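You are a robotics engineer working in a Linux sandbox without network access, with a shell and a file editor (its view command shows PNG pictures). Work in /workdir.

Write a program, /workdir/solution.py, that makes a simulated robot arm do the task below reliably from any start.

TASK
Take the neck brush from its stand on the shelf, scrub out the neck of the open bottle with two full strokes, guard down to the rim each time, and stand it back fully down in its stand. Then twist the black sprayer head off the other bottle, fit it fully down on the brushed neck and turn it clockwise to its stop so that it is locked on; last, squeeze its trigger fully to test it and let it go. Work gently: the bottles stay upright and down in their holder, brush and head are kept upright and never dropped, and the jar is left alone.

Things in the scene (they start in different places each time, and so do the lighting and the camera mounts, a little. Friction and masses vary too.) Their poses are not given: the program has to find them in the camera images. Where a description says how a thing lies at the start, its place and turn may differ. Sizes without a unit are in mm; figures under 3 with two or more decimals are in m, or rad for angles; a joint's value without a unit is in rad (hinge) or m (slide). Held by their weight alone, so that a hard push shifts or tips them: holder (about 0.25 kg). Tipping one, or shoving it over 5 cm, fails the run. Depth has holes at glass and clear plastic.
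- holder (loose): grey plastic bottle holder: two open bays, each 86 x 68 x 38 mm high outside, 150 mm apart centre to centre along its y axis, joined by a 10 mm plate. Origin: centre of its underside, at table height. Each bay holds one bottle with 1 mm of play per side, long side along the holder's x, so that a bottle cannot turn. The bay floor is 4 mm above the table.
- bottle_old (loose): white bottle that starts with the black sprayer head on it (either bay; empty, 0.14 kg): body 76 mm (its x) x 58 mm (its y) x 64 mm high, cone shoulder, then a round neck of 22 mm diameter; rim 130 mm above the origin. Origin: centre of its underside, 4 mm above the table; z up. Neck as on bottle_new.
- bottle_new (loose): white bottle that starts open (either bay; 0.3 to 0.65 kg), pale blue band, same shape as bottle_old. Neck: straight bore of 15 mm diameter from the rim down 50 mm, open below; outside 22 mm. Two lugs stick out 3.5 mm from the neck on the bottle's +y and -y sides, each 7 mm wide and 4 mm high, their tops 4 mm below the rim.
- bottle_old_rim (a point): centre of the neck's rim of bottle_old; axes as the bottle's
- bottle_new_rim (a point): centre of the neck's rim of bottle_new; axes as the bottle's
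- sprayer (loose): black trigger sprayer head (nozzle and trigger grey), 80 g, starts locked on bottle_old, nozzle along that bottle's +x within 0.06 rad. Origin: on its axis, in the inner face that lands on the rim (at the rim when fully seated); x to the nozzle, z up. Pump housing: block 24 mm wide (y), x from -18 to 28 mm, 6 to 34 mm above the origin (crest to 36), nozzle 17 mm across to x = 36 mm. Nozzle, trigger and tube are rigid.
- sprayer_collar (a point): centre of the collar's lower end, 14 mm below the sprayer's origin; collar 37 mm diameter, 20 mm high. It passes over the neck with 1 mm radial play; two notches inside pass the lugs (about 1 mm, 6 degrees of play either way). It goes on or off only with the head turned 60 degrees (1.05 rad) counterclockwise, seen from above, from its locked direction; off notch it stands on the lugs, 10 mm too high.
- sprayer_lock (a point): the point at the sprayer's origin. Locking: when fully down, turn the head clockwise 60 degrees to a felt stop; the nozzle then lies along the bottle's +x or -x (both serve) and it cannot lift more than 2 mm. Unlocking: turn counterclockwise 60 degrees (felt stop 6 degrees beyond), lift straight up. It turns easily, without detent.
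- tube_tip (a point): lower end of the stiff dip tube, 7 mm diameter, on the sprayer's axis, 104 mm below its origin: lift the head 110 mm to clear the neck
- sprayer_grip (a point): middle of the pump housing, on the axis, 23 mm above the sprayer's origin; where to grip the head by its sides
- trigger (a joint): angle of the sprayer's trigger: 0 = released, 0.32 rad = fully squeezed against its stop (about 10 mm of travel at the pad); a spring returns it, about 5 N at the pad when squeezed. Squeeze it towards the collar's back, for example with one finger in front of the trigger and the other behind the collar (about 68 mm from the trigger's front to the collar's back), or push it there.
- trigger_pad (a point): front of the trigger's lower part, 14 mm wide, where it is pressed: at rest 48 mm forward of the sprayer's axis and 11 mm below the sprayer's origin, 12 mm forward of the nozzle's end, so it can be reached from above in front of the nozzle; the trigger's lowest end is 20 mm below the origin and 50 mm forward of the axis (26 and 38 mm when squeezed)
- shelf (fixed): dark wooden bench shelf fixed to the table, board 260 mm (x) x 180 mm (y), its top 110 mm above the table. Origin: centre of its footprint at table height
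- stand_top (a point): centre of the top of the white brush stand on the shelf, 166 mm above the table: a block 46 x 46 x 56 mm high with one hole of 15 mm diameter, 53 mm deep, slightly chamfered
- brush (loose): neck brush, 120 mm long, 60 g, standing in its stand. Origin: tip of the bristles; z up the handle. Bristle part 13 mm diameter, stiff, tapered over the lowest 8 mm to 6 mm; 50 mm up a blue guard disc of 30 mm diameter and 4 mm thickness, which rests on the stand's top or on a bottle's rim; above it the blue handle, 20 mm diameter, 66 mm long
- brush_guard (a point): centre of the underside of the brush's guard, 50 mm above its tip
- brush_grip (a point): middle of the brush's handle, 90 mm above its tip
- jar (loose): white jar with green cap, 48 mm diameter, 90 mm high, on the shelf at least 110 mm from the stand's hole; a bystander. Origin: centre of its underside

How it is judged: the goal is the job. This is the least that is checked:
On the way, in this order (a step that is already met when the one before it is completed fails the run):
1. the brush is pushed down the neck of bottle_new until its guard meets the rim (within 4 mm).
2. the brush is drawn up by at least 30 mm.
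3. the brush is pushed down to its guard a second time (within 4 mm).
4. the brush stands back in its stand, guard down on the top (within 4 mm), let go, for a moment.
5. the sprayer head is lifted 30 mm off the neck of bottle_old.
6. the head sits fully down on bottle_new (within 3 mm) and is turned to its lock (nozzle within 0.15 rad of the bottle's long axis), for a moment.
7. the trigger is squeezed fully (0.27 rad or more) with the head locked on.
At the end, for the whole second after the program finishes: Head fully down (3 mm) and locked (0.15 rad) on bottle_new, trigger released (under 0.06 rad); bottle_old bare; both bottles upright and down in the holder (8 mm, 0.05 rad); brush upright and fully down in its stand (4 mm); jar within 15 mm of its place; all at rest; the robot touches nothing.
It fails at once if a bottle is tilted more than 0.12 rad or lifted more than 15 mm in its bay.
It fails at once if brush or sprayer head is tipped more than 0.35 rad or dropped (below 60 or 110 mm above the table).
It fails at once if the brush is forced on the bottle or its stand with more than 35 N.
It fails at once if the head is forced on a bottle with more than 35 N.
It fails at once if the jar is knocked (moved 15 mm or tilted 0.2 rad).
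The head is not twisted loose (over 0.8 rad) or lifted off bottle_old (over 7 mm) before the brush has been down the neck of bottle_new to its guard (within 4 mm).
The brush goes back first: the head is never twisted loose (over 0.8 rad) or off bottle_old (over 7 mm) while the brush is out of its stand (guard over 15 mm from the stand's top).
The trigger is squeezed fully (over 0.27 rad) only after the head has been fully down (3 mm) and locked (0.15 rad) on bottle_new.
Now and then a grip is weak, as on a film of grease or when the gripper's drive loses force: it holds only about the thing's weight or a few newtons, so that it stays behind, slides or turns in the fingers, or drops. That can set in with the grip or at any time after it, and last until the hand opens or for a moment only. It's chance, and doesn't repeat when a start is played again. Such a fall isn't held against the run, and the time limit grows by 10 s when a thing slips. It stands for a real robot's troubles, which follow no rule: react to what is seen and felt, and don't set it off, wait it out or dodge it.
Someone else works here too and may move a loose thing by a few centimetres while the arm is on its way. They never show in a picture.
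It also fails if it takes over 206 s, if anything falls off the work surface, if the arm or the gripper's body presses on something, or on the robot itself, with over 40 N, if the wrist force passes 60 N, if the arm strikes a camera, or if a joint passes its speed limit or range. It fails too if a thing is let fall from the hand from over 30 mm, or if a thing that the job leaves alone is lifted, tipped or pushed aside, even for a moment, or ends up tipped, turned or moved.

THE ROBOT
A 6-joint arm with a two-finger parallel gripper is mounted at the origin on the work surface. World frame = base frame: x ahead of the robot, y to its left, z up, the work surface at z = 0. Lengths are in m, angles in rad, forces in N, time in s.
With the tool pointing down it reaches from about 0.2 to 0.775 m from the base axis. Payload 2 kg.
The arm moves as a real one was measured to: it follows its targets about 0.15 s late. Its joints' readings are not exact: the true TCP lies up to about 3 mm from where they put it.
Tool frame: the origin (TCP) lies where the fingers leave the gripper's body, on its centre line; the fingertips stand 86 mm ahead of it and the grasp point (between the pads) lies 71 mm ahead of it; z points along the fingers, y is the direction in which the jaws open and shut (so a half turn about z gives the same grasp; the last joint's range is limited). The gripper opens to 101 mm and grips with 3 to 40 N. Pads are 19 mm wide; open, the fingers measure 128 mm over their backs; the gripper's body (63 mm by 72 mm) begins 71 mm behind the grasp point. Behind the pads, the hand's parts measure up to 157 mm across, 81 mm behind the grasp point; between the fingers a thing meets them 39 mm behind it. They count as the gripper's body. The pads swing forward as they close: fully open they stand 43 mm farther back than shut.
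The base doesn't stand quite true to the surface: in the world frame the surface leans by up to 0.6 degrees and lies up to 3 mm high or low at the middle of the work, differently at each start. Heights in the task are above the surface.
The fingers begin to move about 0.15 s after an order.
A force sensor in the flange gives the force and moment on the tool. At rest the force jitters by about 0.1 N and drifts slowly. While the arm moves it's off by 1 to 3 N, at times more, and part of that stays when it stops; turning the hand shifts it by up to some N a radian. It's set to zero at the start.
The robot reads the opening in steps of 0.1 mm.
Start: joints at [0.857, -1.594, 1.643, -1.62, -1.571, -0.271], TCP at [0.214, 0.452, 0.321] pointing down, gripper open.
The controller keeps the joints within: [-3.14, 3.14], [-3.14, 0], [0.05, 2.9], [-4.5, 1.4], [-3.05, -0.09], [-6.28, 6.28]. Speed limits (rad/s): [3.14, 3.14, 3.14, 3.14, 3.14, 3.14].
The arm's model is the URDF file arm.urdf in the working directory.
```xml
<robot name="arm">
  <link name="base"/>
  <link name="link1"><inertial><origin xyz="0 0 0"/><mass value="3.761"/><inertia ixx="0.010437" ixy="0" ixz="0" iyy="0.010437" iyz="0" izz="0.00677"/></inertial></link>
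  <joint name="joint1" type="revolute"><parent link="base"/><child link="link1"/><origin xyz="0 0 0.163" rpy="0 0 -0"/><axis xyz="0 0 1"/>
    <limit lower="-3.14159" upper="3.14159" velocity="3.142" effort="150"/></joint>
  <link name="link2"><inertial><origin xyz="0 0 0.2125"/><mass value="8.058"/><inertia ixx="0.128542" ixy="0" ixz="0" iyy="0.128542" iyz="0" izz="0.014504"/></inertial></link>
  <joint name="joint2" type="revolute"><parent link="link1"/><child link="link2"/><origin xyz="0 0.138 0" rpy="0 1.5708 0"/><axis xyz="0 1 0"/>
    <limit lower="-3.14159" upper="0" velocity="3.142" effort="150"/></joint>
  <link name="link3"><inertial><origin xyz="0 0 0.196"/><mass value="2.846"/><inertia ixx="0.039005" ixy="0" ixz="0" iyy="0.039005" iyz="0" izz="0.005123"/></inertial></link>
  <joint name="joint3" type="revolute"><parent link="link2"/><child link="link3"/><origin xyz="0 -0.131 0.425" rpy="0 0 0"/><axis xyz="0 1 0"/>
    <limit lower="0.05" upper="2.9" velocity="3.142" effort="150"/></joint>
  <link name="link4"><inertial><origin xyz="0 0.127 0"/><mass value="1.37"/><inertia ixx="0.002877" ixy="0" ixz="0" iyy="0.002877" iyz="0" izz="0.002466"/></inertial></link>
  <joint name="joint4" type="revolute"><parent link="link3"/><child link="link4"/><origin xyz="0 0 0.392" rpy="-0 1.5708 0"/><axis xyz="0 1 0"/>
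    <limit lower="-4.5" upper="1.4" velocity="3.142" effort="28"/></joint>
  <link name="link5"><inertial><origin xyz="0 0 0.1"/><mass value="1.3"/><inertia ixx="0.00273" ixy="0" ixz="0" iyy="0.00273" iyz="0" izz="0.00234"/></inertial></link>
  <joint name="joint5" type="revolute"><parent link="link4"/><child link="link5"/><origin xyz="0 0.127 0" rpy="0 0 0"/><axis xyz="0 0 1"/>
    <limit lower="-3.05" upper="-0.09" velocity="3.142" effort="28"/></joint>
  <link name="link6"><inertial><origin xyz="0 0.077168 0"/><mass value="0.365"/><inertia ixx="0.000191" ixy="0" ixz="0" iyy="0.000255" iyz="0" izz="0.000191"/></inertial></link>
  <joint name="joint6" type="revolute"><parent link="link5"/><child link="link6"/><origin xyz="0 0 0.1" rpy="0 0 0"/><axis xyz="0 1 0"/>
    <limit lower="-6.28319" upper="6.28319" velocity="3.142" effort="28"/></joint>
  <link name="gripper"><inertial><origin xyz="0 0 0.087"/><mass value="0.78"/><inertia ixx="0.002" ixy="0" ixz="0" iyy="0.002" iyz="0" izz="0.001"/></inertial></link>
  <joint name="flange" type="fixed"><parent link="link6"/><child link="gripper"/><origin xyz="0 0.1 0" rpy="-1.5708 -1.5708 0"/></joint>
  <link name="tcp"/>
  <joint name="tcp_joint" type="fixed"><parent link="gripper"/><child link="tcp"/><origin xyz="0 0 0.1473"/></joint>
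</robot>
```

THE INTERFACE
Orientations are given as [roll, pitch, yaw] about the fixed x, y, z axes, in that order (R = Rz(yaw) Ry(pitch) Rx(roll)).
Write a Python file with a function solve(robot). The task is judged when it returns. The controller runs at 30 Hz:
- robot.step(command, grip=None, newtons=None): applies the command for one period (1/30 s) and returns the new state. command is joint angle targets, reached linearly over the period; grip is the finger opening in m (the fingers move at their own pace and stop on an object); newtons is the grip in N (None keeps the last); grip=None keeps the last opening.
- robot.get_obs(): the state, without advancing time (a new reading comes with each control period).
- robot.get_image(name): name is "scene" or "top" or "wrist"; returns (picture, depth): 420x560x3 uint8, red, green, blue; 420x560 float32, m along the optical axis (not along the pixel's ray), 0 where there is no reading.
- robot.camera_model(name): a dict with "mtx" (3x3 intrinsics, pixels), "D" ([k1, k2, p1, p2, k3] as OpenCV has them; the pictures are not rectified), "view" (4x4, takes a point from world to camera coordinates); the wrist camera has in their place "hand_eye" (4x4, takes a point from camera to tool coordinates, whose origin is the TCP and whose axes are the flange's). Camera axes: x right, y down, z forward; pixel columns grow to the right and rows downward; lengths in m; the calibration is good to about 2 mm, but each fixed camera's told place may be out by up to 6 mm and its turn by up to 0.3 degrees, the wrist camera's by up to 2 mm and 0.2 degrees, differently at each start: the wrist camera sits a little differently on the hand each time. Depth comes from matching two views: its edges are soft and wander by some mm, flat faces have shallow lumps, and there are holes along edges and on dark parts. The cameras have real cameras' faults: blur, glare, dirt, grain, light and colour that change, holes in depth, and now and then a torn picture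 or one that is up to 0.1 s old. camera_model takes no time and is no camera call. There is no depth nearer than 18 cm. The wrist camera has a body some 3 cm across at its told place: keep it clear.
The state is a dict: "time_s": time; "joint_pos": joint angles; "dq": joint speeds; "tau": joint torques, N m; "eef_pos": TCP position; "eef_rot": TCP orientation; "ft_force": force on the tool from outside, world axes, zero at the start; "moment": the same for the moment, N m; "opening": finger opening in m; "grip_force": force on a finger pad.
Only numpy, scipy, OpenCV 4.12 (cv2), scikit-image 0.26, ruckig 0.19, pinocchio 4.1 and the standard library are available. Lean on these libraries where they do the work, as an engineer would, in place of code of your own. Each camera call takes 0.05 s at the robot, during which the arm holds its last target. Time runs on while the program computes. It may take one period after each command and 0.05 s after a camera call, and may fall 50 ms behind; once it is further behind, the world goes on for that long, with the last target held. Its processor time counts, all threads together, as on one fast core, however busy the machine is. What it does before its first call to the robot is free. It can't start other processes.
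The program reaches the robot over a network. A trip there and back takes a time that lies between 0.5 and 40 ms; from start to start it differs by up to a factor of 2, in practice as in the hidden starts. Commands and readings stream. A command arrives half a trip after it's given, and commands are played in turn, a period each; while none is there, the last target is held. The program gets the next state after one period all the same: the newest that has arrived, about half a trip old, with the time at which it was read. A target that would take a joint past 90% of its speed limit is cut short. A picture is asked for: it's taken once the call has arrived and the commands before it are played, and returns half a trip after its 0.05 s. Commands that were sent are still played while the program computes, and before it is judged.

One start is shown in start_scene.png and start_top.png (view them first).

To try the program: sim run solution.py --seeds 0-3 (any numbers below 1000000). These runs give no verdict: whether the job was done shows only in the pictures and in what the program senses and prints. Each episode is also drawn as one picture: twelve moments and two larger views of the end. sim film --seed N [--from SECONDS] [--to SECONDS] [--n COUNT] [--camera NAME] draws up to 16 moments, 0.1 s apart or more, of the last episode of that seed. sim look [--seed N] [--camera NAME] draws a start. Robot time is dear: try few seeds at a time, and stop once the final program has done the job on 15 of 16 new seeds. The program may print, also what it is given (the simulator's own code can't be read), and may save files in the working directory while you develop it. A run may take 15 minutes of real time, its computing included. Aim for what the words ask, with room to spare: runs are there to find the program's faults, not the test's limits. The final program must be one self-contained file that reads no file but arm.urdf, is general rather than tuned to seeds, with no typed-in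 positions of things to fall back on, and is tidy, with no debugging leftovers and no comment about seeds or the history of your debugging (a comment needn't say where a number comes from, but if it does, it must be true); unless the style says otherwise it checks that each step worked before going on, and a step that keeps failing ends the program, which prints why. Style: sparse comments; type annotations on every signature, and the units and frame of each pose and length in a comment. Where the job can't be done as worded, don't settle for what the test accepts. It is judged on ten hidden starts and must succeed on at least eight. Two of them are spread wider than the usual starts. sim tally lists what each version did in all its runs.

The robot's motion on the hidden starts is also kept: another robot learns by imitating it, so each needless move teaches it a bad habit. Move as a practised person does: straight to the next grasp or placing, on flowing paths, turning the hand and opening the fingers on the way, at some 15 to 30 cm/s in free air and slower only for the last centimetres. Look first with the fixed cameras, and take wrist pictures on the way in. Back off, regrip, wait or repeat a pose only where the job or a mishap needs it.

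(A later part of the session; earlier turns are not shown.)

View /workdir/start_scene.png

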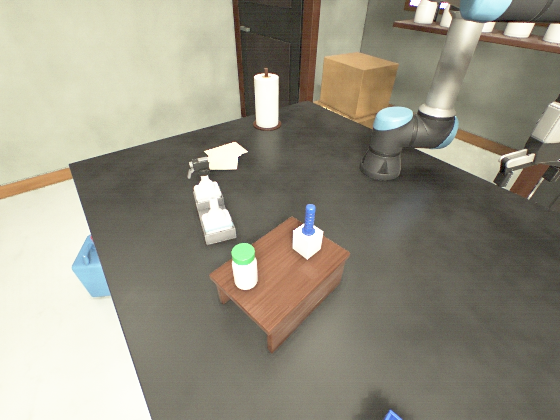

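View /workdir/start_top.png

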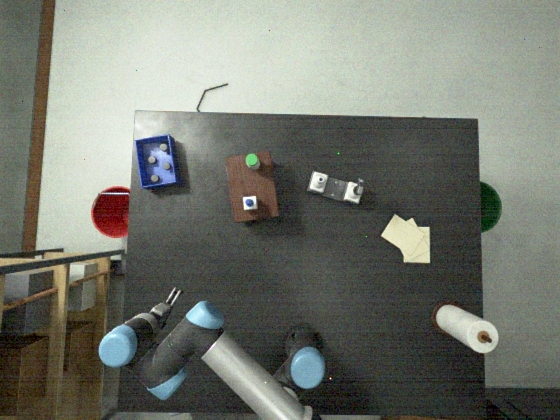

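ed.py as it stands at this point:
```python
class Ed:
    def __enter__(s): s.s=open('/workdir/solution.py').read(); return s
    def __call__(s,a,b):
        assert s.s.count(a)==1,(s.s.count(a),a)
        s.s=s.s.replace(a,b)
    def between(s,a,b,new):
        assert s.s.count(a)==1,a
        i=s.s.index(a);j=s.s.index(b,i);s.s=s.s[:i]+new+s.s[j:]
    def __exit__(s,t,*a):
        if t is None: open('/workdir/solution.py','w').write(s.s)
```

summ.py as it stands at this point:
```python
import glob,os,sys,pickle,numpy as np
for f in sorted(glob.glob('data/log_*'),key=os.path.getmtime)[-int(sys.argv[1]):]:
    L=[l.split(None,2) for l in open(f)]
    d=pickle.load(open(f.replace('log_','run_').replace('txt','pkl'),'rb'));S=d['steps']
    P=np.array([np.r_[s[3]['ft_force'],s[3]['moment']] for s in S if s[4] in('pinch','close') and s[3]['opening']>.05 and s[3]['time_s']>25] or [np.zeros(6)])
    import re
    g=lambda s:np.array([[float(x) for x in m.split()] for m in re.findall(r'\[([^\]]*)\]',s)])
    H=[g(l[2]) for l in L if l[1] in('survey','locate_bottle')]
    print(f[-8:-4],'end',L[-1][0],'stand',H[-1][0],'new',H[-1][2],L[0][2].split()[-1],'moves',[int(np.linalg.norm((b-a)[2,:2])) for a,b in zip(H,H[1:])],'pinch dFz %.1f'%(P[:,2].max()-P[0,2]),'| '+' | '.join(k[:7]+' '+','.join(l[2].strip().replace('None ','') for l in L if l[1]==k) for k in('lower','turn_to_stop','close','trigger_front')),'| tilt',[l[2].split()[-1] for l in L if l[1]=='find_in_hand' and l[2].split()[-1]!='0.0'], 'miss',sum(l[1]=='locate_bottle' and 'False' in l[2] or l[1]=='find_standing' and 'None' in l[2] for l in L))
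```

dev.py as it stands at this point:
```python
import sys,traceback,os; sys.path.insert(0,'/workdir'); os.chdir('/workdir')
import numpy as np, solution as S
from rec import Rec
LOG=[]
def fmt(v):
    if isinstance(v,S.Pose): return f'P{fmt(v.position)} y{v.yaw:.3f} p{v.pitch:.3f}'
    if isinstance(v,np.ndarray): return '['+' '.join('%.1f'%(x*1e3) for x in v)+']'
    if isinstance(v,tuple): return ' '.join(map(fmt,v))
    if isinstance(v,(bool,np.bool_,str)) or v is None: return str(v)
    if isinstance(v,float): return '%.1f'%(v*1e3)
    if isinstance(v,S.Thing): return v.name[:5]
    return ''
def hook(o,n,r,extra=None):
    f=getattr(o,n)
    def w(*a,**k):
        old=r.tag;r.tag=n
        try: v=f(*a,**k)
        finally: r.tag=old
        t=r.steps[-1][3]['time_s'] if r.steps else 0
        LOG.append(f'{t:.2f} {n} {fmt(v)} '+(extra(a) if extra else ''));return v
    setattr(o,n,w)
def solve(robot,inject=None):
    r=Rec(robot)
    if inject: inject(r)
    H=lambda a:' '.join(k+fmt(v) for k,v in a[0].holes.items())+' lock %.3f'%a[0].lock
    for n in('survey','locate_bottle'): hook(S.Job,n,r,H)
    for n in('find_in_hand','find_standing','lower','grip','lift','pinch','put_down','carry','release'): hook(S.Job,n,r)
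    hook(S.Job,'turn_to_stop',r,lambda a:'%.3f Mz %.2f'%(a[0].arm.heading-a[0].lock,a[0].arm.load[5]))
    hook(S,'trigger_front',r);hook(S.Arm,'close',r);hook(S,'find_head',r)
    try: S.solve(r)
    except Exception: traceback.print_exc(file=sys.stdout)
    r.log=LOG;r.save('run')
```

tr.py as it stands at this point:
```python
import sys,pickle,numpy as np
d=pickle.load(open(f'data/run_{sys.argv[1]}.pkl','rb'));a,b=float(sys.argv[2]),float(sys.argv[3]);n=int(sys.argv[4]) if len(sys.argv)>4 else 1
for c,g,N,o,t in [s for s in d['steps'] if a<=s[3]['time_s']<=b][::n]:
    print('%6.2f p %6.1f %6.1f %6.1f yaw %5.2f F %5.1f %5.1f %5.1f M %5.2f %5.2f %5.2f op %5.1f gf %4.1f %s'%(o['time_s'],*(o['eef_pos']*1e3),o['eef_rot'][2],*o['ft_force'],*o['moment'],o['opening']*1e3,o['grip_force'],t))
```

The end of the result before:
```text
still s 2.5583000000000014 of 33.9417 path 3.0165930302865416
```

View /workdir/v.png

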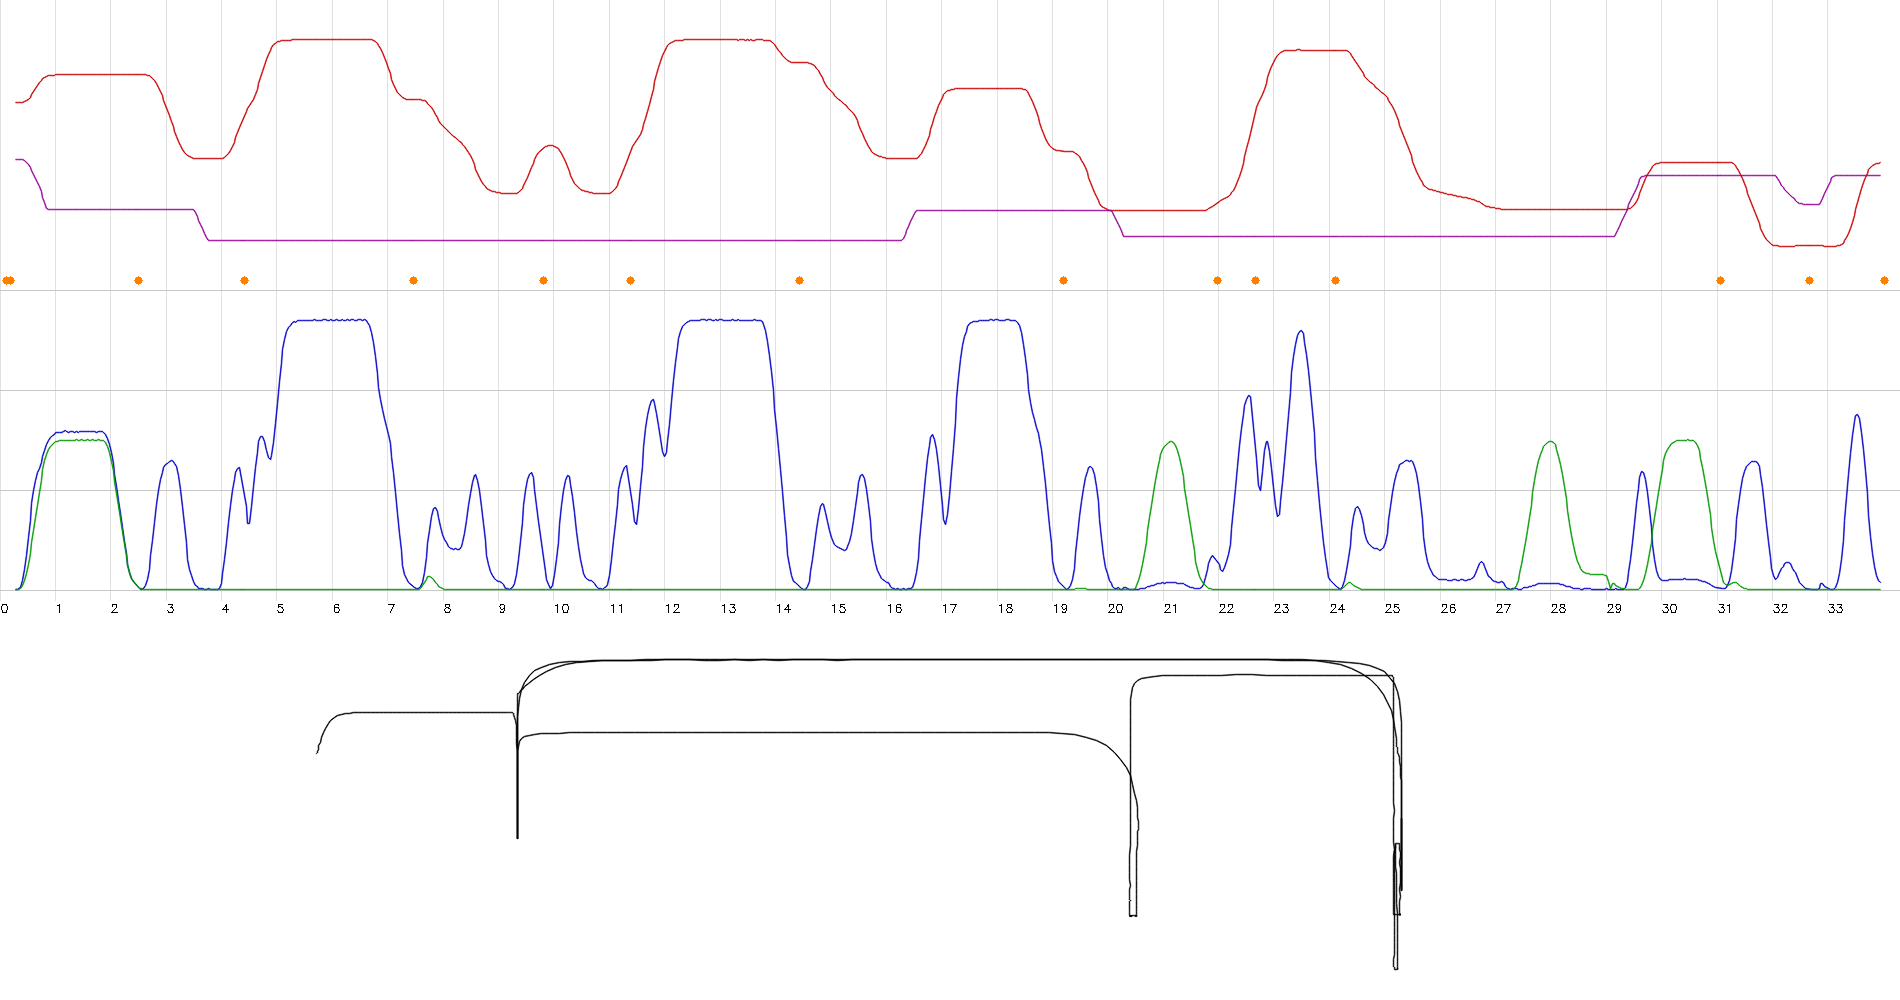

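```bash
cd /workdir; python3 - <<'E'
from ed import Ed
with Ed() as R:
    R('''            arm.travel(self.holes[thing.hole] + UP * height, self.lock, leave=self.clear_z, cruise=self.clear_z + 0.012)
''','''            arm.travel(self.holes[thing.hole] + UP * height, self.lock, 0.0, self.clear_z, self.clear_z + ARC)
''')
    R('''SEATED = 0.002 ''','''ARC = 0.025  # m that the hand goes on rising as it sets off sideways
SEATED = 0.002 ''')
    R('''            rim = self.holes["old"]
            if arm.z < rim[2] + LUG_STOP / 2:
                self.unlock_head()
            self.lift(head, head.tip - 0.012, RISE, HOVER + 0.012)
            self.carry(head, "new", NOTCH_TURN, rim[2] + head.tip + 0.015, 0.0)''','''            rim = self.holes["old"]
            if arm.z < rim[2] + LUG_STOP / 2:
                self.unlock_head()
            leave = rim[2] + head.tip + 0.015
            self.lift(head, head.tip - 0.012, RISE, leave + ARC)
            self.carry(head, "new", NOTCH_TURN, leave, leave + ARC)''')
    R('''speed: float, onward: float = 0.0) -> View:
        """Draw the thing `height` up its hole and see that it came along; the hand is bound `onward` further (m)."""''','''speed: float, onward: float = 0.0) -> View:
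        """Draw the thing `height` (m) up its hole, bound for z = `onward` if that is higher, and see that it came."""''')
    R('arm.aim_z(z + onward, speed)','arm.aim_z(max(z, onward), speed)')
    R('NEAR, cruise - start - brush.tip + 0.008)','NEAR, cruise)')
    R('self.lift(head, 0.010, ENTER, 0.002)','self.lift(head, 0.010, ENTER, self.holes["old"][2] + 0.012)')
E
cat > injA.py <<'E'
import sys; sys.path.insert(0,'/workdir')
import numpy as np, dev, solution as S
def shift(j,d,a=0):
    c=(j.holes['old']+j.holes['new'])/2
    for k in('old','new'): j.holes[k]=c+S.turn(a)@(j.holes[k]-c)+np.r_[S.turn(j.lock)[:2,:2]@d,0]
    j.lock+=a
def inj(r):
    J=S.Job;sv,ap,ca=J.survey,J.approach,J.carry;n=dict(a=0,c=0)
    rng=np.random.default_rng(int(abs(r.camera_model('top')['view'][0,3])*1e7))
    def d(m):
        a=rng.uniform(0,6.28);v=m*np.array([np.cos(a),np.sin(a)]);print('shift',v.round(3));return v
    def survey(j): sv(j);shift(j,d(.05),rng.uniform(-.25,.25))
    def approach(j,t):
        if t is j.head and not n['a']: n['a']=1;shift(j,d(.045),rng.uniform(-.2,.2))
        return ap(j,t)
    def carry(j,t,*a):
        if t is j.head and not n['c']: n['c']=1;shift(j,d(.04),rng.uniform(-.15,.15))
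        return ca(j,t,*a)
    J.survey,J.approach,J.carry=survey,approach,carry
def solve(robot): dev.solve(robot,inj)
E
cat > injB.py <<'E'
import sys; sys.path.insert(0,'/workdir')
import numpy as np, dev, solution as S
def inj(r):
    J=S.Job;lb=J.locate_bottle;n=dict(a=0)
    key=int(abs(r.camera_model('top')['view'][0,3])*1e7)
    def locate(j,v,name,bare):
        ok=lb(j,v,name,bare)
        if bare and j.head.hole=='new':
            a=key%7;j.holes['new']=j.holes['new']+S.turn(a)@[.0028,0,0];j.lock+=.17*(1 if key%2 else -1);print('bias',a,key%2)
        elif bare and not n['a']:
            n['a']=1;j.holes['new']=j.holes['new']+S.turn(key%5)@[.009 if key%2 else .003,0,0]
        return ok
    J.locate_bottle=locate
def solve(robot): dev.solve(robot,inj)
E
sim run injA.py --seeds 17-19 | grep -v drawn; python3 summ.py 3; sim run injB.py --seeds 20-22 | grep -v drawn; python3 summ.py 3
```

```text
seed 17: ran (37.53 s, 0.21 s of it while the program computed)
  peaks (forces smoothed over 0.04 s; joint_speed as a share of its limit): {'wrist_N': 9.66, 'joint_speed': 0.61}
  printed:
    shift [ 0.023 -0.044]
    shift [0.017 0.042]
    shift [-0.023 -0.033]
    Done: neck scrubbed, head locked on the new bottle, trigger tested.
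    saved 1848
seed 18: ran (36.98 s, 0.13 s of it while the program computed)
  peaks (forces smoothed over 0.04 s; joint_speed as a share of its limit): {'wrist_N': 10.75, 'joint_speed': 0.52}
  printed:
    shift [-0.034  0.037]
    shift [-0.039  0.022]
    shift [-0.024 -0.032]
    Done: neck scrubbed, head locked on the new bottle, trigger tested.
    saved 4719
seed 19: ran (35.98 s, 0.62 s of it while the program computed)
  peaks (forces smoothed over 0.04 s; joint_speed as a share of its limit): {'wrist_N': 9.18, 'joint_speed': 0.65}
  printed:
    shift [0.035 0.036]
    shift [0.044 0.01 ]
    The sprayer head slipped: the grip is weak
    shift [ 0.035 -0.019]
    Done: neck scrubbed, head locked on the new bottle, trigger tested.
    saved 8786
3 run
8786 end 34.49 stand [446.9 190.3 166.9] new [540.5  59.2 135.7] -0.054 moves [45, 0, 2, 1, 3, 0, 0, 0] pinch dFz 7.1 | lower -0.4,-0.5,-0.2,-1.0 | turn_to -0.077 Mz 0.08 | close 19.5,23.5,23.5,55.3 | trigger 36.2,45.4 | tilt ['-2.0', '-1.5', '-2.7', '-1.2', '-3.8'] miss 0
4719 end 35.51 stand [577.4 270.6 169.9] new [ 454.4 -120.5  137.3] -0.253 moves [48, 0, 2, 1, 0, 0, 0, 1] pinch dFz 8.4 | lower -0.6,-0.7,-0.1,-0.4 | turn_to -0.116 Mz 0.09 | close 19.5,24.0,55.3 | trigger 36.4,45.6 | tilt ['-1.2', '4.3', '3.7', '-0.2', '-8.6'] miss 0
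1848 end 36.05 stand [502.2 349.4 172. ] new [508.1 -34.3 138.2] -0.303 moves [54, 0, 1, 0, 0, 0, 1, 0] pinch dFz 6.8 | lower -1.1,-1.1,-0.1,-0.7 | turn_to -0.117 Mz 0.08 | close 19.4,23.5,55.3 | trigger 37.5,45.2 | tilt ['14.8', '10.8', '13.8', '1.1', '1.6'] miss 0
seed 20: ran (39.98 s, 0.2 s of it while the program computed)
  peaks (forces smoothed over 0.04 s; joint_speed as a share of its limit): {'wrist_N': 19.1, 'joint_speed': 0.63}
  printed:
    bias 2 1
    Done: neck scrubbed, head locked on the new bottle, trigger tested.
    saved 0483
seed 21: ran (35.53 s, 0.14 s of it while the program computed)
  peaks (forces smoothed over 0.04 s; joint_speed as a share of its limit): {'wrist_N': 9.79, 'joint_speed': 0.61}
  printed:
    bias 0 0
    Done: neck scrubbed, head locked on the new bottle, trigger tested.
    saved 9446
seed 22: ran (36.55 s, 0.08 s of it while the program computed)
  peaks (forces smoothed over 0.04 s; joint_speed as a share of its limit): {'wrist_N': 20.72, 'joint_speed': 0.64}
  printed:
    bias 4 1
    Done: neck scrubbed, head locked on the new bottle, trigger tested.
    saved 5851
3 run
9446 end 34.08 stand [452.4 316.3 169.6] new [ 546.2 -190.   139.1] -0.262 moves [3, 3, 3, 2, 0] pinch dFz 8.9 | lower -0.3,-0.5,-0.0,13.0,-0.5 | turn_to 0.013 Mz 0.09 | close 19.5,24.0,55.1 | trigger 36.8,45.3 | tilt ['18.1', '19.5', '11.2'] miss 0
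0483 end 38.50 stand [487.5 273.7 166.8] new [ 550.  -131.7  137.9] 0.000 moves [9, 9, 0, 1, 1, 1] pinch dFz 5.0 | lower -0.6,-0.6,-0.1,13.8,9.4,9.7,0.2 | turn_to -0.140 Mz -0.03 | close 19.5,23.5,55.1 | trigger 36.4,45.3 | tilt ['1.4', '4.1', '16.9', '-11.4'] miss 0
5851 end 35.08 stand [530.8 201.7 164.7] new [ 604.9 -156.2  134.4] 0.131 moves [11, 8, 1, 4, 3, 1] pinch dFz 5.8 | lower -0.5,-0.6,0.0,14.2,0.0 | turn_to -0.141 Mz 0.01 | close 19.4,23.5,55.1 | trigger 36.7,45.0 | tilt ['9.9', '17.0', '17.3', '14.1'] miss 0
```

```bash
cd /workdir; python3 - <<'E'
from ed import Ed
with Ed() as R:
    R('''        arm.aim_z(arm.z + 0.0003, CREEP)
''','''        arm.aim_z(arm.z + 0.0003, CREEP)
        arm.tare()
''')
    R('''            arm.run(lambda: arm.level.done)
        arm.tare()
        arm.aim_heading(self.lock - 0.15, rate)
        arm.run(lambda: arm.load[5] > STOP_TORQUE)
        arm.halt()''','''            arm.run(lambda: arm.level.done or arm.load[5] > 3 * STOP_TORQUE)
        if arm.load[5] <= 3 * STOP_TORQUE:
            arm.tare()
            arm.aim_heading(self.lock - 0.22, rate)
            arm.run(lambda: arm.load[5] > STOP_TORQUE)
        arm.halt()''')
E
cat > injC.py <<'E'
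import sys; sys.path.insert(0,'/workdir')
import numpy as np, dev, solution as S
PLANS=[[('b','lift',1,13,3),('b','carry',1,30,1),('h','lift',2,12,3)],
       [('b','lift',2,9,3),('b','carry',2,30,1),('h','lower',1,8,3)],
       [('b','lower',3,5,2),('h','carry',1,20,1),('h','turn_to_stop',1,3,40)],
       [('b','lower',1,5,1),('h','lift',2,18,1),('h','lower',1,6,1)]]
def make(plan):
  def inj(r):
    J=S.Job;cnt={};st=dict(fire=None);step=r.step
    def wrapm(n):
        f=getattr(J,n)
        def w(j,*a,**k):
            t='h' if n=='turn_to_stop' or a[0] is j.head else 'b';c=cnt[t,n]=cnt.get((t,n),0)+1
            for p in plan:
                if p[:3]==(t,n,c): st['fire']=[len(r.steps)+p[3],p[4],(.0203 if t=='b' else .0243) if p[4]<30 else .05,p]
            return f(j,*a,**k)
        setattr(J,n,w)
    for n in('lift','carry','lower','turn_to_stop'): wrapm(n)
    def s(c,grip=None,newtons=None):
        f=st['fire']
        if f and f[0]<=len(r.steps)<f[0]+f[1]:
            if len(r.steps)==f[0]: print('inject',f[3],round(r.steps[-1][3]['time_s'],2))
            grip=max(f[2],grip)
        return step(c,grip,newtons)
    r.step=s
  return inj
E
for k in 0 1 2 3; do echo "import sys; sys.path.insert(0,'/workdir')
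import dev,injC
def solve(robot): dev.solve(robot,injC.make(injC.PLANS[$k]))" > injC$k.py; sim run injC$k.py --seeds $((23+k))-$((23+k)) > o$k.txt & done; wait; cat o?.txt | grep -v drawn;  python3 summ.py 4
```

```text
seed 23: ran (43.08 s, 0.37 s of it while the program computed)
  peaks (forces smoothed over 0.04 s; joint_speed as a share of its limit): {'wrist_N': 10.27, 'joint_speed': 0.55}
  printed:
    inject ('b', 'lift', 1, 13, 3) 4.22
    The brush slipped: it left the fingers
    inject ('b', 'carry', 1, 30, 1) 5.37
    inject ('h', 'lift', 2, 12, 3) 23.22
    The sprayer head slipped: the grip is weak
    The sprayer head slipped: the grip is weak
    Done: neck scrubbed, head locked on the new bottle, trigger tested.
    saved 6554
1 run
seed 24: ran (37.12 s, 0.54 s of it while the program computed)
  peaks (forces smoothed over 0.04 s; joint_speed as a share of its limit): {'wrist_N': 9.88, 'joint_speed': 0.63}
  printed:
    inject ('b', 'lift', 2, 9, 3) 8.23
    The brush slipped: the grip is weak
    inject ('b', 'carry', 2, 30, 1) 13.93
    inject ('h', 'lower', 1, 8, 3) 26.28
    Done: neck scrubbed, head locked on the new bottle, trigger tested.
    saved 0281
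1 run
seed 25: ran (33.16 s, 0.12 s of it while the program computed)
  peaks (forces smoothed over 0.04 s; joint_speed as a share of its limit): {'wrist_N': 24.73, 'joint_speed': 0.64}
  printed:
    inject ('b', 'lower', 3, 5, 2) 13.67
    inject ('h', 'carry', 1, 20, 1) 20.57
    inject ('h', 'turn_to_stop', 1, 3, 40) 24.48
    Done: neck scrubbed, head locked on the new bottle, trigger tested.
    saved 5418
1 run
seed 26: ran (38.33 s, 0.15 s of it while the program computed)
  peaks (forces smoothed over 0.04 s; joint_speed as a share of its limit): {'wrist_N': 9.43, 'joint_speed': 0.65}
  printed:
    inject ('b', 'lower', 1, 5, 1) 7.04
    inject ('h', 'lift', 2, 18, 1) 19.93
    The sprayer head slipped: it left the fingers
    inject ('h', 'lower', 1, 6, 1) 27.75
    Done: neck scrubbed, head locked on the new bottle, trigger tested.
    saved 2965
1 run
5418 end 31.72 stand [397.7 214.8 168.1] new [ 446.  -136.2  137.5] 0.000 moves [2, 1, 0, 0, 2] pinch dFz 5.6 | lower 0.1,0.1,0.9,-0.0 | turn_to -0.192 Mz 0.07 | close 19.5,23.5,54.7 | trigger 36.3,45.7 | tilt ['15.8', '15.3', '15.8'] miss 0
2965 end 36.89 stand [486.8 193.1 164.3] new [555.2  34.5 134.4] 0.131 moves [8, 0, 0, 1, 0, 0] pinch dFz 7.2 | lower -0.2,-0.2,0.1,-0.3 | turn_to -0.077 Mz 0.09 | close 19.5,23.5,23.5,55.7 | trigger 36.2,45.3 | tilt ['0.9', '-0.2', '9.5'] miss 0
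0281 end 35.59 stand [530.8 234.6 168.7] new [465.9  15.  135.4] 0.000 moves [7, 0, 0, 1, 0] pinch dFz 7.5 | lower 0.0,0.1,-0.0,0.0,-0.1 | turn_to -0.097 Mz 0.08 | close 19.5,19.4,23.7,55.7 | trigger 36.5,45.3 | tilt ['-3.7', '-8.5', '2.7'] miss 0
6554 end 41.59 stand [517.3 214.7 169.9] new [ 524.  -100.2  140.9] -0.262 moves [6, 0, 0, 0, 0] pinch dFz 8.8 | lower -0.2,-0.2,0.2,-0.7,0.2 | turn_to -0.081 Mz 0.08 | close 19.5,19.5,23.5,23.5,23.5,55.6 | trigger 37.2,46.3 | tilt ['-3.3', '-0.7', '-1.6'] miss 0
```

```bash
cd /workdir; for k in 6554 5418 2965; do echo == $k; cut -c1-90 data/log_$k.txt | grep -v 'locate\|find_head\|grip None\|release'; done; python3 tr.py 5418 13.6 14.4; python3 tr.py 5418 24.3 26.6 3
```

```text
== 6554
0.00 survey None stand[518.0 205.8 166.0] old[557.4 40.4 134.0] new[518.6 -104.4 134.0] lo
2.32 find_standing P[516.6 214.3 170.3] y-0.262 p0.000 
3.79 close 19.5 
4.29 find_in_hand [-0.1 -0.1 109.6] 0.0 
4.29 lift  
5.57 find_standing P[517.3 214.7 169.9] y-0.262 p0.000 
6.98 close 19.5 
7.48 find_in_hand [-0.1 -0.2 109.3] 0.0 
7.48 lift  
9.80 find_in_hand [-0.2 0.1 109.3] -3.3 
10.72 carry None 
11.66 lower -0.2 
12.26 find_in_hand [-0.2 -0.1 109.3] 0.0 
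12.26 lift  
13.33 lower -0.2 
13.83 find_in_hand [-0.1 0.0 109.3] 0.0 
13.83 lift  
16.05 find_in_hand [-0.2 0.1 109.3] -0.7 
16.87 carry None 
17.73 lower 0.2 
19.97 find_standing P[557.5 46.1 139.1] y-0.214 p0.000 
21.18 close 23.5 
22.74 find_in_hand [4.7 -0.1 95.8] 0.0 
22.74 lift  
23.75 find_in_hand [4.7 0.0 95.9] 0.0 
26.70 find_in_hand [4.7 -0.0 92.5] 0.0 
26.70 lower -0.7 
27.02 put_down P[557.5 46.1 139.3] y0.817 p0.000 
27.78 close 23.5 
28.12 find_in_hand [4.8 -0.0 97.5] 0.0 
28.43 put_down P[557.5 46.1 139.3] y0.817 p0.000 
29.12 close 23.5 
29.49 find_in_hand [5.2 0.1 96.0] 0.0 
29.49 lift  
30.17 find_in_hand [5.4 0.0 96.0] 0.0 
30.17 lift  
31.65 find_in_hand [5.1 0.1 95.8] -1.6 
32.52 carry None 
34.78 lower 0.2 
36.55 turn_to_stop None -0.081 Mz 0.08
38.55 find_standing P[524.3 -100.2 140.0] y-0.253 p0.000 
40.25 close 55.6 
40.25 trigger_front 37.2 
40.66 pinch True 
41.59 find_standing P[524.0 -100.2 140.2] y-0.215 p0.000 
41.59 trigger_front 46.3 
== 5418
0.00 survey None stand[395.5 208.9 166.0] old[450.0 11.0 134.0] new[450.0 -139.0 134.0] lo
2.18 find_standing P[397.7 214.8 168.1] y0.000 p0.000 
3.59 close 19.5 
4.09 find_in_hand [-0.3 -0.5 109.3] 0.0 
4.09 lift  
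6.49 find_in_hand [0.1 -0.2 109.5] 15.8 
7.29 carry None 
8.19 lower 0.1 
8.79 find_in_hand [-0.1 -0.4 109.4] 0.0 
8.79 lift  
9.82 lower 0.1 
10.29 find_in_hand [-0.2 -0.4 109.3] 0.0 
10.29 lift  
12.70 find_in_hand [0.1 -0.4 109.6] 15.3 
13.50 carry None 
13.87 find_in_hand [-0.2 -0.3 116.4] 0.0 
13.97 find_in_hand [0.8 -0.4 122.8] 0.0 
13.97 lower 0.9 
16.37 find_standing P[460.0 12.8 136.0] y-0.051 p0.000 
17.57 close 23.5 
19.14 find_in_hand [4.7 -0.0 95.6] 0.0 
19.14 lift  
19.84 find_in_hand [4.9 -0.1 95.8] 0.0 
19.84 lift  
21.27 find_in_hand [4.7 -0.2 98.2] 15.8 
22.07 carry None 
24.38 lower -0.0 
26.88 turn_to_stop None -0.192 Mz 0.07
28.77 find_standing P[448.4 -136.3 136.8] y-0.078 p0.000 
30.41 close 54.7 
30.41 trigger_front 36.3 
30.82 pinch True 
31.72 find_standing P[446.0 -136.2 137.0] y-0.058 p0.000 
31.72 trigger_front 45.7 
== 2965
0.00 survey None stand[483.2 192.5 166.0] old[567.8 -114.4 134.0] new[548.2 34.4 134.0] lo
2.33 find_standing P[486.8 193.1 164.3] y0.131 p0.000 
3.73 close 19.5 
4.23 find_in_hand [0.1 0.1 109.4] 0.0 
4.23 lift  
5.91 find_in_hand [0.1 0.1 109.4] 0.9 
6.88 carry None 
7.24 find_in_hand [0.4 0.2 113.4] 0.0 
7.34 find_in_hand [0.3 0.2 113.4] 0.0 
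8.15 lower -0.2 
8.75 find_in_hand [-0.1 -0.0 113.4] 0.0 
8.75 lift  
9.82 lower -0.2 
10.32 find_in_hand [0.1 0.1 113.5] 0.0 
10.32 lift  
11.99 find_in_hand [0.2 0.0 113.3] -0.2 
12.79 carry None 
13.69 lower 0.1 
16.49 find_standing P[576.4 -114.1 133.2] y0.136 p0.000 
17.69 close 23.5 
19.26 find_in_hand [4.6 0.0 95.6] 0.0 
19.26 lift  
19.97 find_in_hand [4.8 -0.0 95.9] 0.0 
19.97 lift  
21.87 find_standing P[575.8 -114.3 133.3] y1.148 p0.000 
23.97 close 23.5 
24.63 find_in_hand [4.3 0.2 95.9] 0.0 
24.63 lift  
25.31 find_in_hand [4.2 0.1 96.1] 0.0 
25.31 lift  
26.74 find_in_hand [4.3 0.1 95.8] 9.5 
27.55 carry None 
27.95 find_in_hand [4.3 0.1 100.1] 0.0 
28.05 find_in_hand [4.2 0.2 100.2] 0.0 
30.22 lower -0.3 
31.95 turn_to_stop None -0.077 Mz 0.09
33.95 find_standing P[555.9 34.5 132.9] y0.182 p0.000 
35.59 close 55.7 
35.59 trigger_front 36.2 
35.99 pinch True 
36.89 find_standing P[555.2 34.5 133.9] y0.210 p0.000 
36.89 trigger_front 45.3 
 13.60 p  397.8  215.1  321.4 yaw  3.08 F  -0.0   0.0   0.2 M -0.00  0.01  0.01 op  19.5 gf 10.9 lower
 13.63 p  397.8  215.1  320.1 yaw  3.08 F   0.1  -0.1   0.7 M  0.02  0.00 -0.00 op  19.5 gf 10.9 lower
 13.67 p  397.8  215.1  318.5 yaw  3.08 F   0.2  -0.0   0.4 M  0.02  0.03  0.01 op  19.5 gf 10.9 lower
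 13.70 p  397.8  215.2  316.7 yaw  3.08 F   0.3   0.4   0.9 M -0.00  0.01  0.01 op  19.5 gf 10.9 lower
 13.73 p  397.9  215.2  314.5 yaw  3.08 F  -0.2   0.6   0.0 M  0.02  0.02 -0.01 op  19.5 gf 10.9 lower
 13.77 p  397.9  215.2  311.9 yaw  3.08 F   0.8  -0.3   0.7 M  0.01  0.02 -0.01 op  19.5 gf 10.9 lower
 13.80 p  397.9  215.2  308.7 yaw  3.08 F   0.3  -0.4   0.7 M -0.00  0.01 -0.00 op  19.5 gf 10.9 lower
 13.83 p  397.9  215.2  305.1 yaw  3.08 F   0.1  -0.1   0.8 M  0.00 -0.00 -0.01 op  19.5 gf 10.9 lower
 13.87 p  397.9  215.2  301.4 yaw  3.08 F   0.0  -0.1   0.6 M  0.01  0.02 -0.00 op  20.3 gf  0.0 lower
 13.97 p  398.3  215.2  291.8 yaw  3.08 F  -3.8  -2.0  28.7 M -0.78  1.30 -0.01 op  19.4 gf 15.6 lower
 14.07 p  397.8  215.1  293.1 yaw  3.08 F   0.7   0.1  -1.4 M  0.02 -0.15 -0.01 op  19.4 gf 12.8 release
 14.10 p  397.9  215.2  295.5 yaw  3.08 F   0.5  -0.2   1.7 M -0.03 -0.04 -0.01 op  19.4 gf 12.7 release
 14.13 p  398.1  215.2  296.1 yaw  3.08 F   1.0   0.3   1.0 M  0.00 -0.05  0.00 op  19.4 gf 12.8 release
 14.17 p  398.0  215.2  295.3 yaw  3.08 F   0.6   0.5  -0.6 M -0.01 -0.00 -0.01 op  19.4 gf 12.8 release
 14.20 p  397.9  215.1  294.2 yaw  3.08 F   0.8   0.5  -0.6 M -0.04 -0.08  0.02 op  19.4 gf 12.8 release
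 14.23 p  397.8  215.1  293.4 yaw  3.08 F   0.6   0.4   0.5 M  0.00  0.02 -0.01 op  22.3 gf  0.0 release
 14.27 p  397.8  215.1  292.8 yaw  3.08 F   0.2   0.7   0.4 M -0.01 -0.00 -0.01 op  26.5 gf  0.0 release
 14.30 p  397.8  215.2  292.5 yaw  3.08 F   0.5   0.4   0.4 M  0.00  0.03  0.01 op  30.7 gf  0.0 
 14.33 p  397.8  215.1  292.2 yaw  3.08 F   0.2   0.5   0.8 M -0.01  0.01  0.01 op  35.0 gf  0.0 
 14.37 p  397.8  215.1  292.1 yaw  3.08 F   0.3   0.4   1.1 M  0.01  0.02  0.01 op  39.2 gf  0.0 
 14.40 p  397.8  215.1  292.1 yaw  3.08 F   0.5  -0.3   0.8 M  0.01  0.00 -0.01 op  43.5 gf  0.0 
 24.31 p  451.7 -132.6  235.2 yaw -2.16 F   0.1   0.4   0.3 M  0.01  0.02 -0.00 op  23.4 gf 15.4 lower
 24.41 p  451.8 -132.7  234.9 yaw -2.16 F  -1.0   1.9  10.9 M  0.41  0.69 -0.02 op  23.4 gf 16.8 turn_to_stop
 24.51 p  451.8 -132.7  235.0 yaw -2.16 F  -0.2   0.8   4.5 M  0.10  0.20 -0.01 op  23.4 gf 16.1 turn_to_stop
 24.61 p  451.7 -132.7  235.2 yaw -2.16 F   0.8   0.6   0.5 M -0.02  0.01 -0.02 op  23.4 gf 15.5 turn_to_stop
 24.71 p  451.8 -132.8  235.2 yaw -2.20 F   0.5   0.8   0.5 M  0.00  0.03 -0.00 op  30.5 gf  0.0 turn_to_stop
 24.81 p  452.1 -132.9  235.2 yaw -2.27 F   0.9   0.7   0.8 M -0.00  0.02 -0.00 op  43.4 gf  0.0 turn_to_stop
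 24.91 p  452.5 -133.3  235.2 yaw -2.37 F  -0.4  -0.3   1.0 M  0.00 -0.01 -0.00 op  49.9 gf  0.0 turn_to_stop
 25.01 p  452.9 -133.7  235.2 yaw -2.51 F   1.1  -0.1   0.8 M  0.00 -0.01  0.01 op  49.9 gf  0.0 turn_to_stop
 25.11 p  453.3 -134.3  235.3 yaw -2.65 F   0.6   1.1   0.2 M -0.01 -0.01 -0.01 op  49.9 gf  0.0 turn_to_stop
 25.21 p  453.6 -134.9  235.2 yaw -2.80 F   1.3  -0.2   0.3 M  0.00 -0.01 -0.01 op  49.9 gf  0.0 turn_to_stop
 25.31 p  453.8 -135.5  235.2 yaw -2.94 F   0.9   0.7   0.2 M  0.01  0.02  0.00 op  49.9 gf  0.0 turn_to_stop
 25.41 p  453.9 -136.1  235.2 yaw -3.06 F   0.5   0.3   0.2 M  0.02  0.01 -0.00 op  49.9 gf  0.0 turn_to_stop
 25.51 p  453.9 -136.5  235.2 yaw  3.14 F   0.2   0.2   0.1 M  0.03  0.01 -0.00 op  49.9 gf  0.0 turn_to_stop
 25.61 p  454.0 -136.7  235.3 yaw  3.09 F   0.3   0.1   0.3 M  0.03  0.01 -0.00 op  49.9 gf  0.0 turn_to_stop
 25.71 p  453.9 -136.8  235.2 yaw  3.07 F   0.3   0.2   0.3 M -0.01  0.02 -0.00 op  49.9 gf  0.0 turn_to_stop
 25.81 p  454.0 -136.9  235.2 yaw  3.05 F   0.9   0.1   0.1 M  0.01  0.01 -0.02 op  49.9 gf  0.0 turn_to_stop
 25.91 p  453.9 -137.0  235.2 yaw  3.03 F   0.3   0.7   0.7 M  0.02  0.00 -0.01 op  49.9 gf  0.0 turn_to_stop
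 26.01 p  453.9 -137.1  235.3 yaw  3.02 F   0.8  -0.1   0.2 M  0.11 -0.02 -0.00 op  46.9 gf  0.1 turn_to_stop
 26.11 p  454.0 -137.1  235.2 yaw  3.00 F   0.6   0.6   0.1 M  0.07 -0.03 -0.00 op  34.4 gf  0.1 turn_to_stop
 26.21 p  454.1 -137.3  235.5 yaw  2.99 F   0.3   1.0   3.2 M  0.08 -0.03  0.02 op  25.2 gf 12.6 turn_to_stop
 26.31 p  454.1 -137.3  235.5 yaw  2.97 F   1.2   0.7   2.9 M  0.02 -0.22  0.02 op  25.2 gf 12.8 turn_to_stop
 26.41 p  454.1 -137.4  235.5 yaw  2.96 F   0.7   0.9   3.0 M  0.02 -0.35  0.03 op  25.2 gf 12.9 turn_to_stop
 26.51 p  454.1 -137.4  235.5 yaw  2.94 F   1.2   0.5   2.2 M -0.02 -0.35  0.03 op  25.2 gf 13.0 turn_to_stop
```

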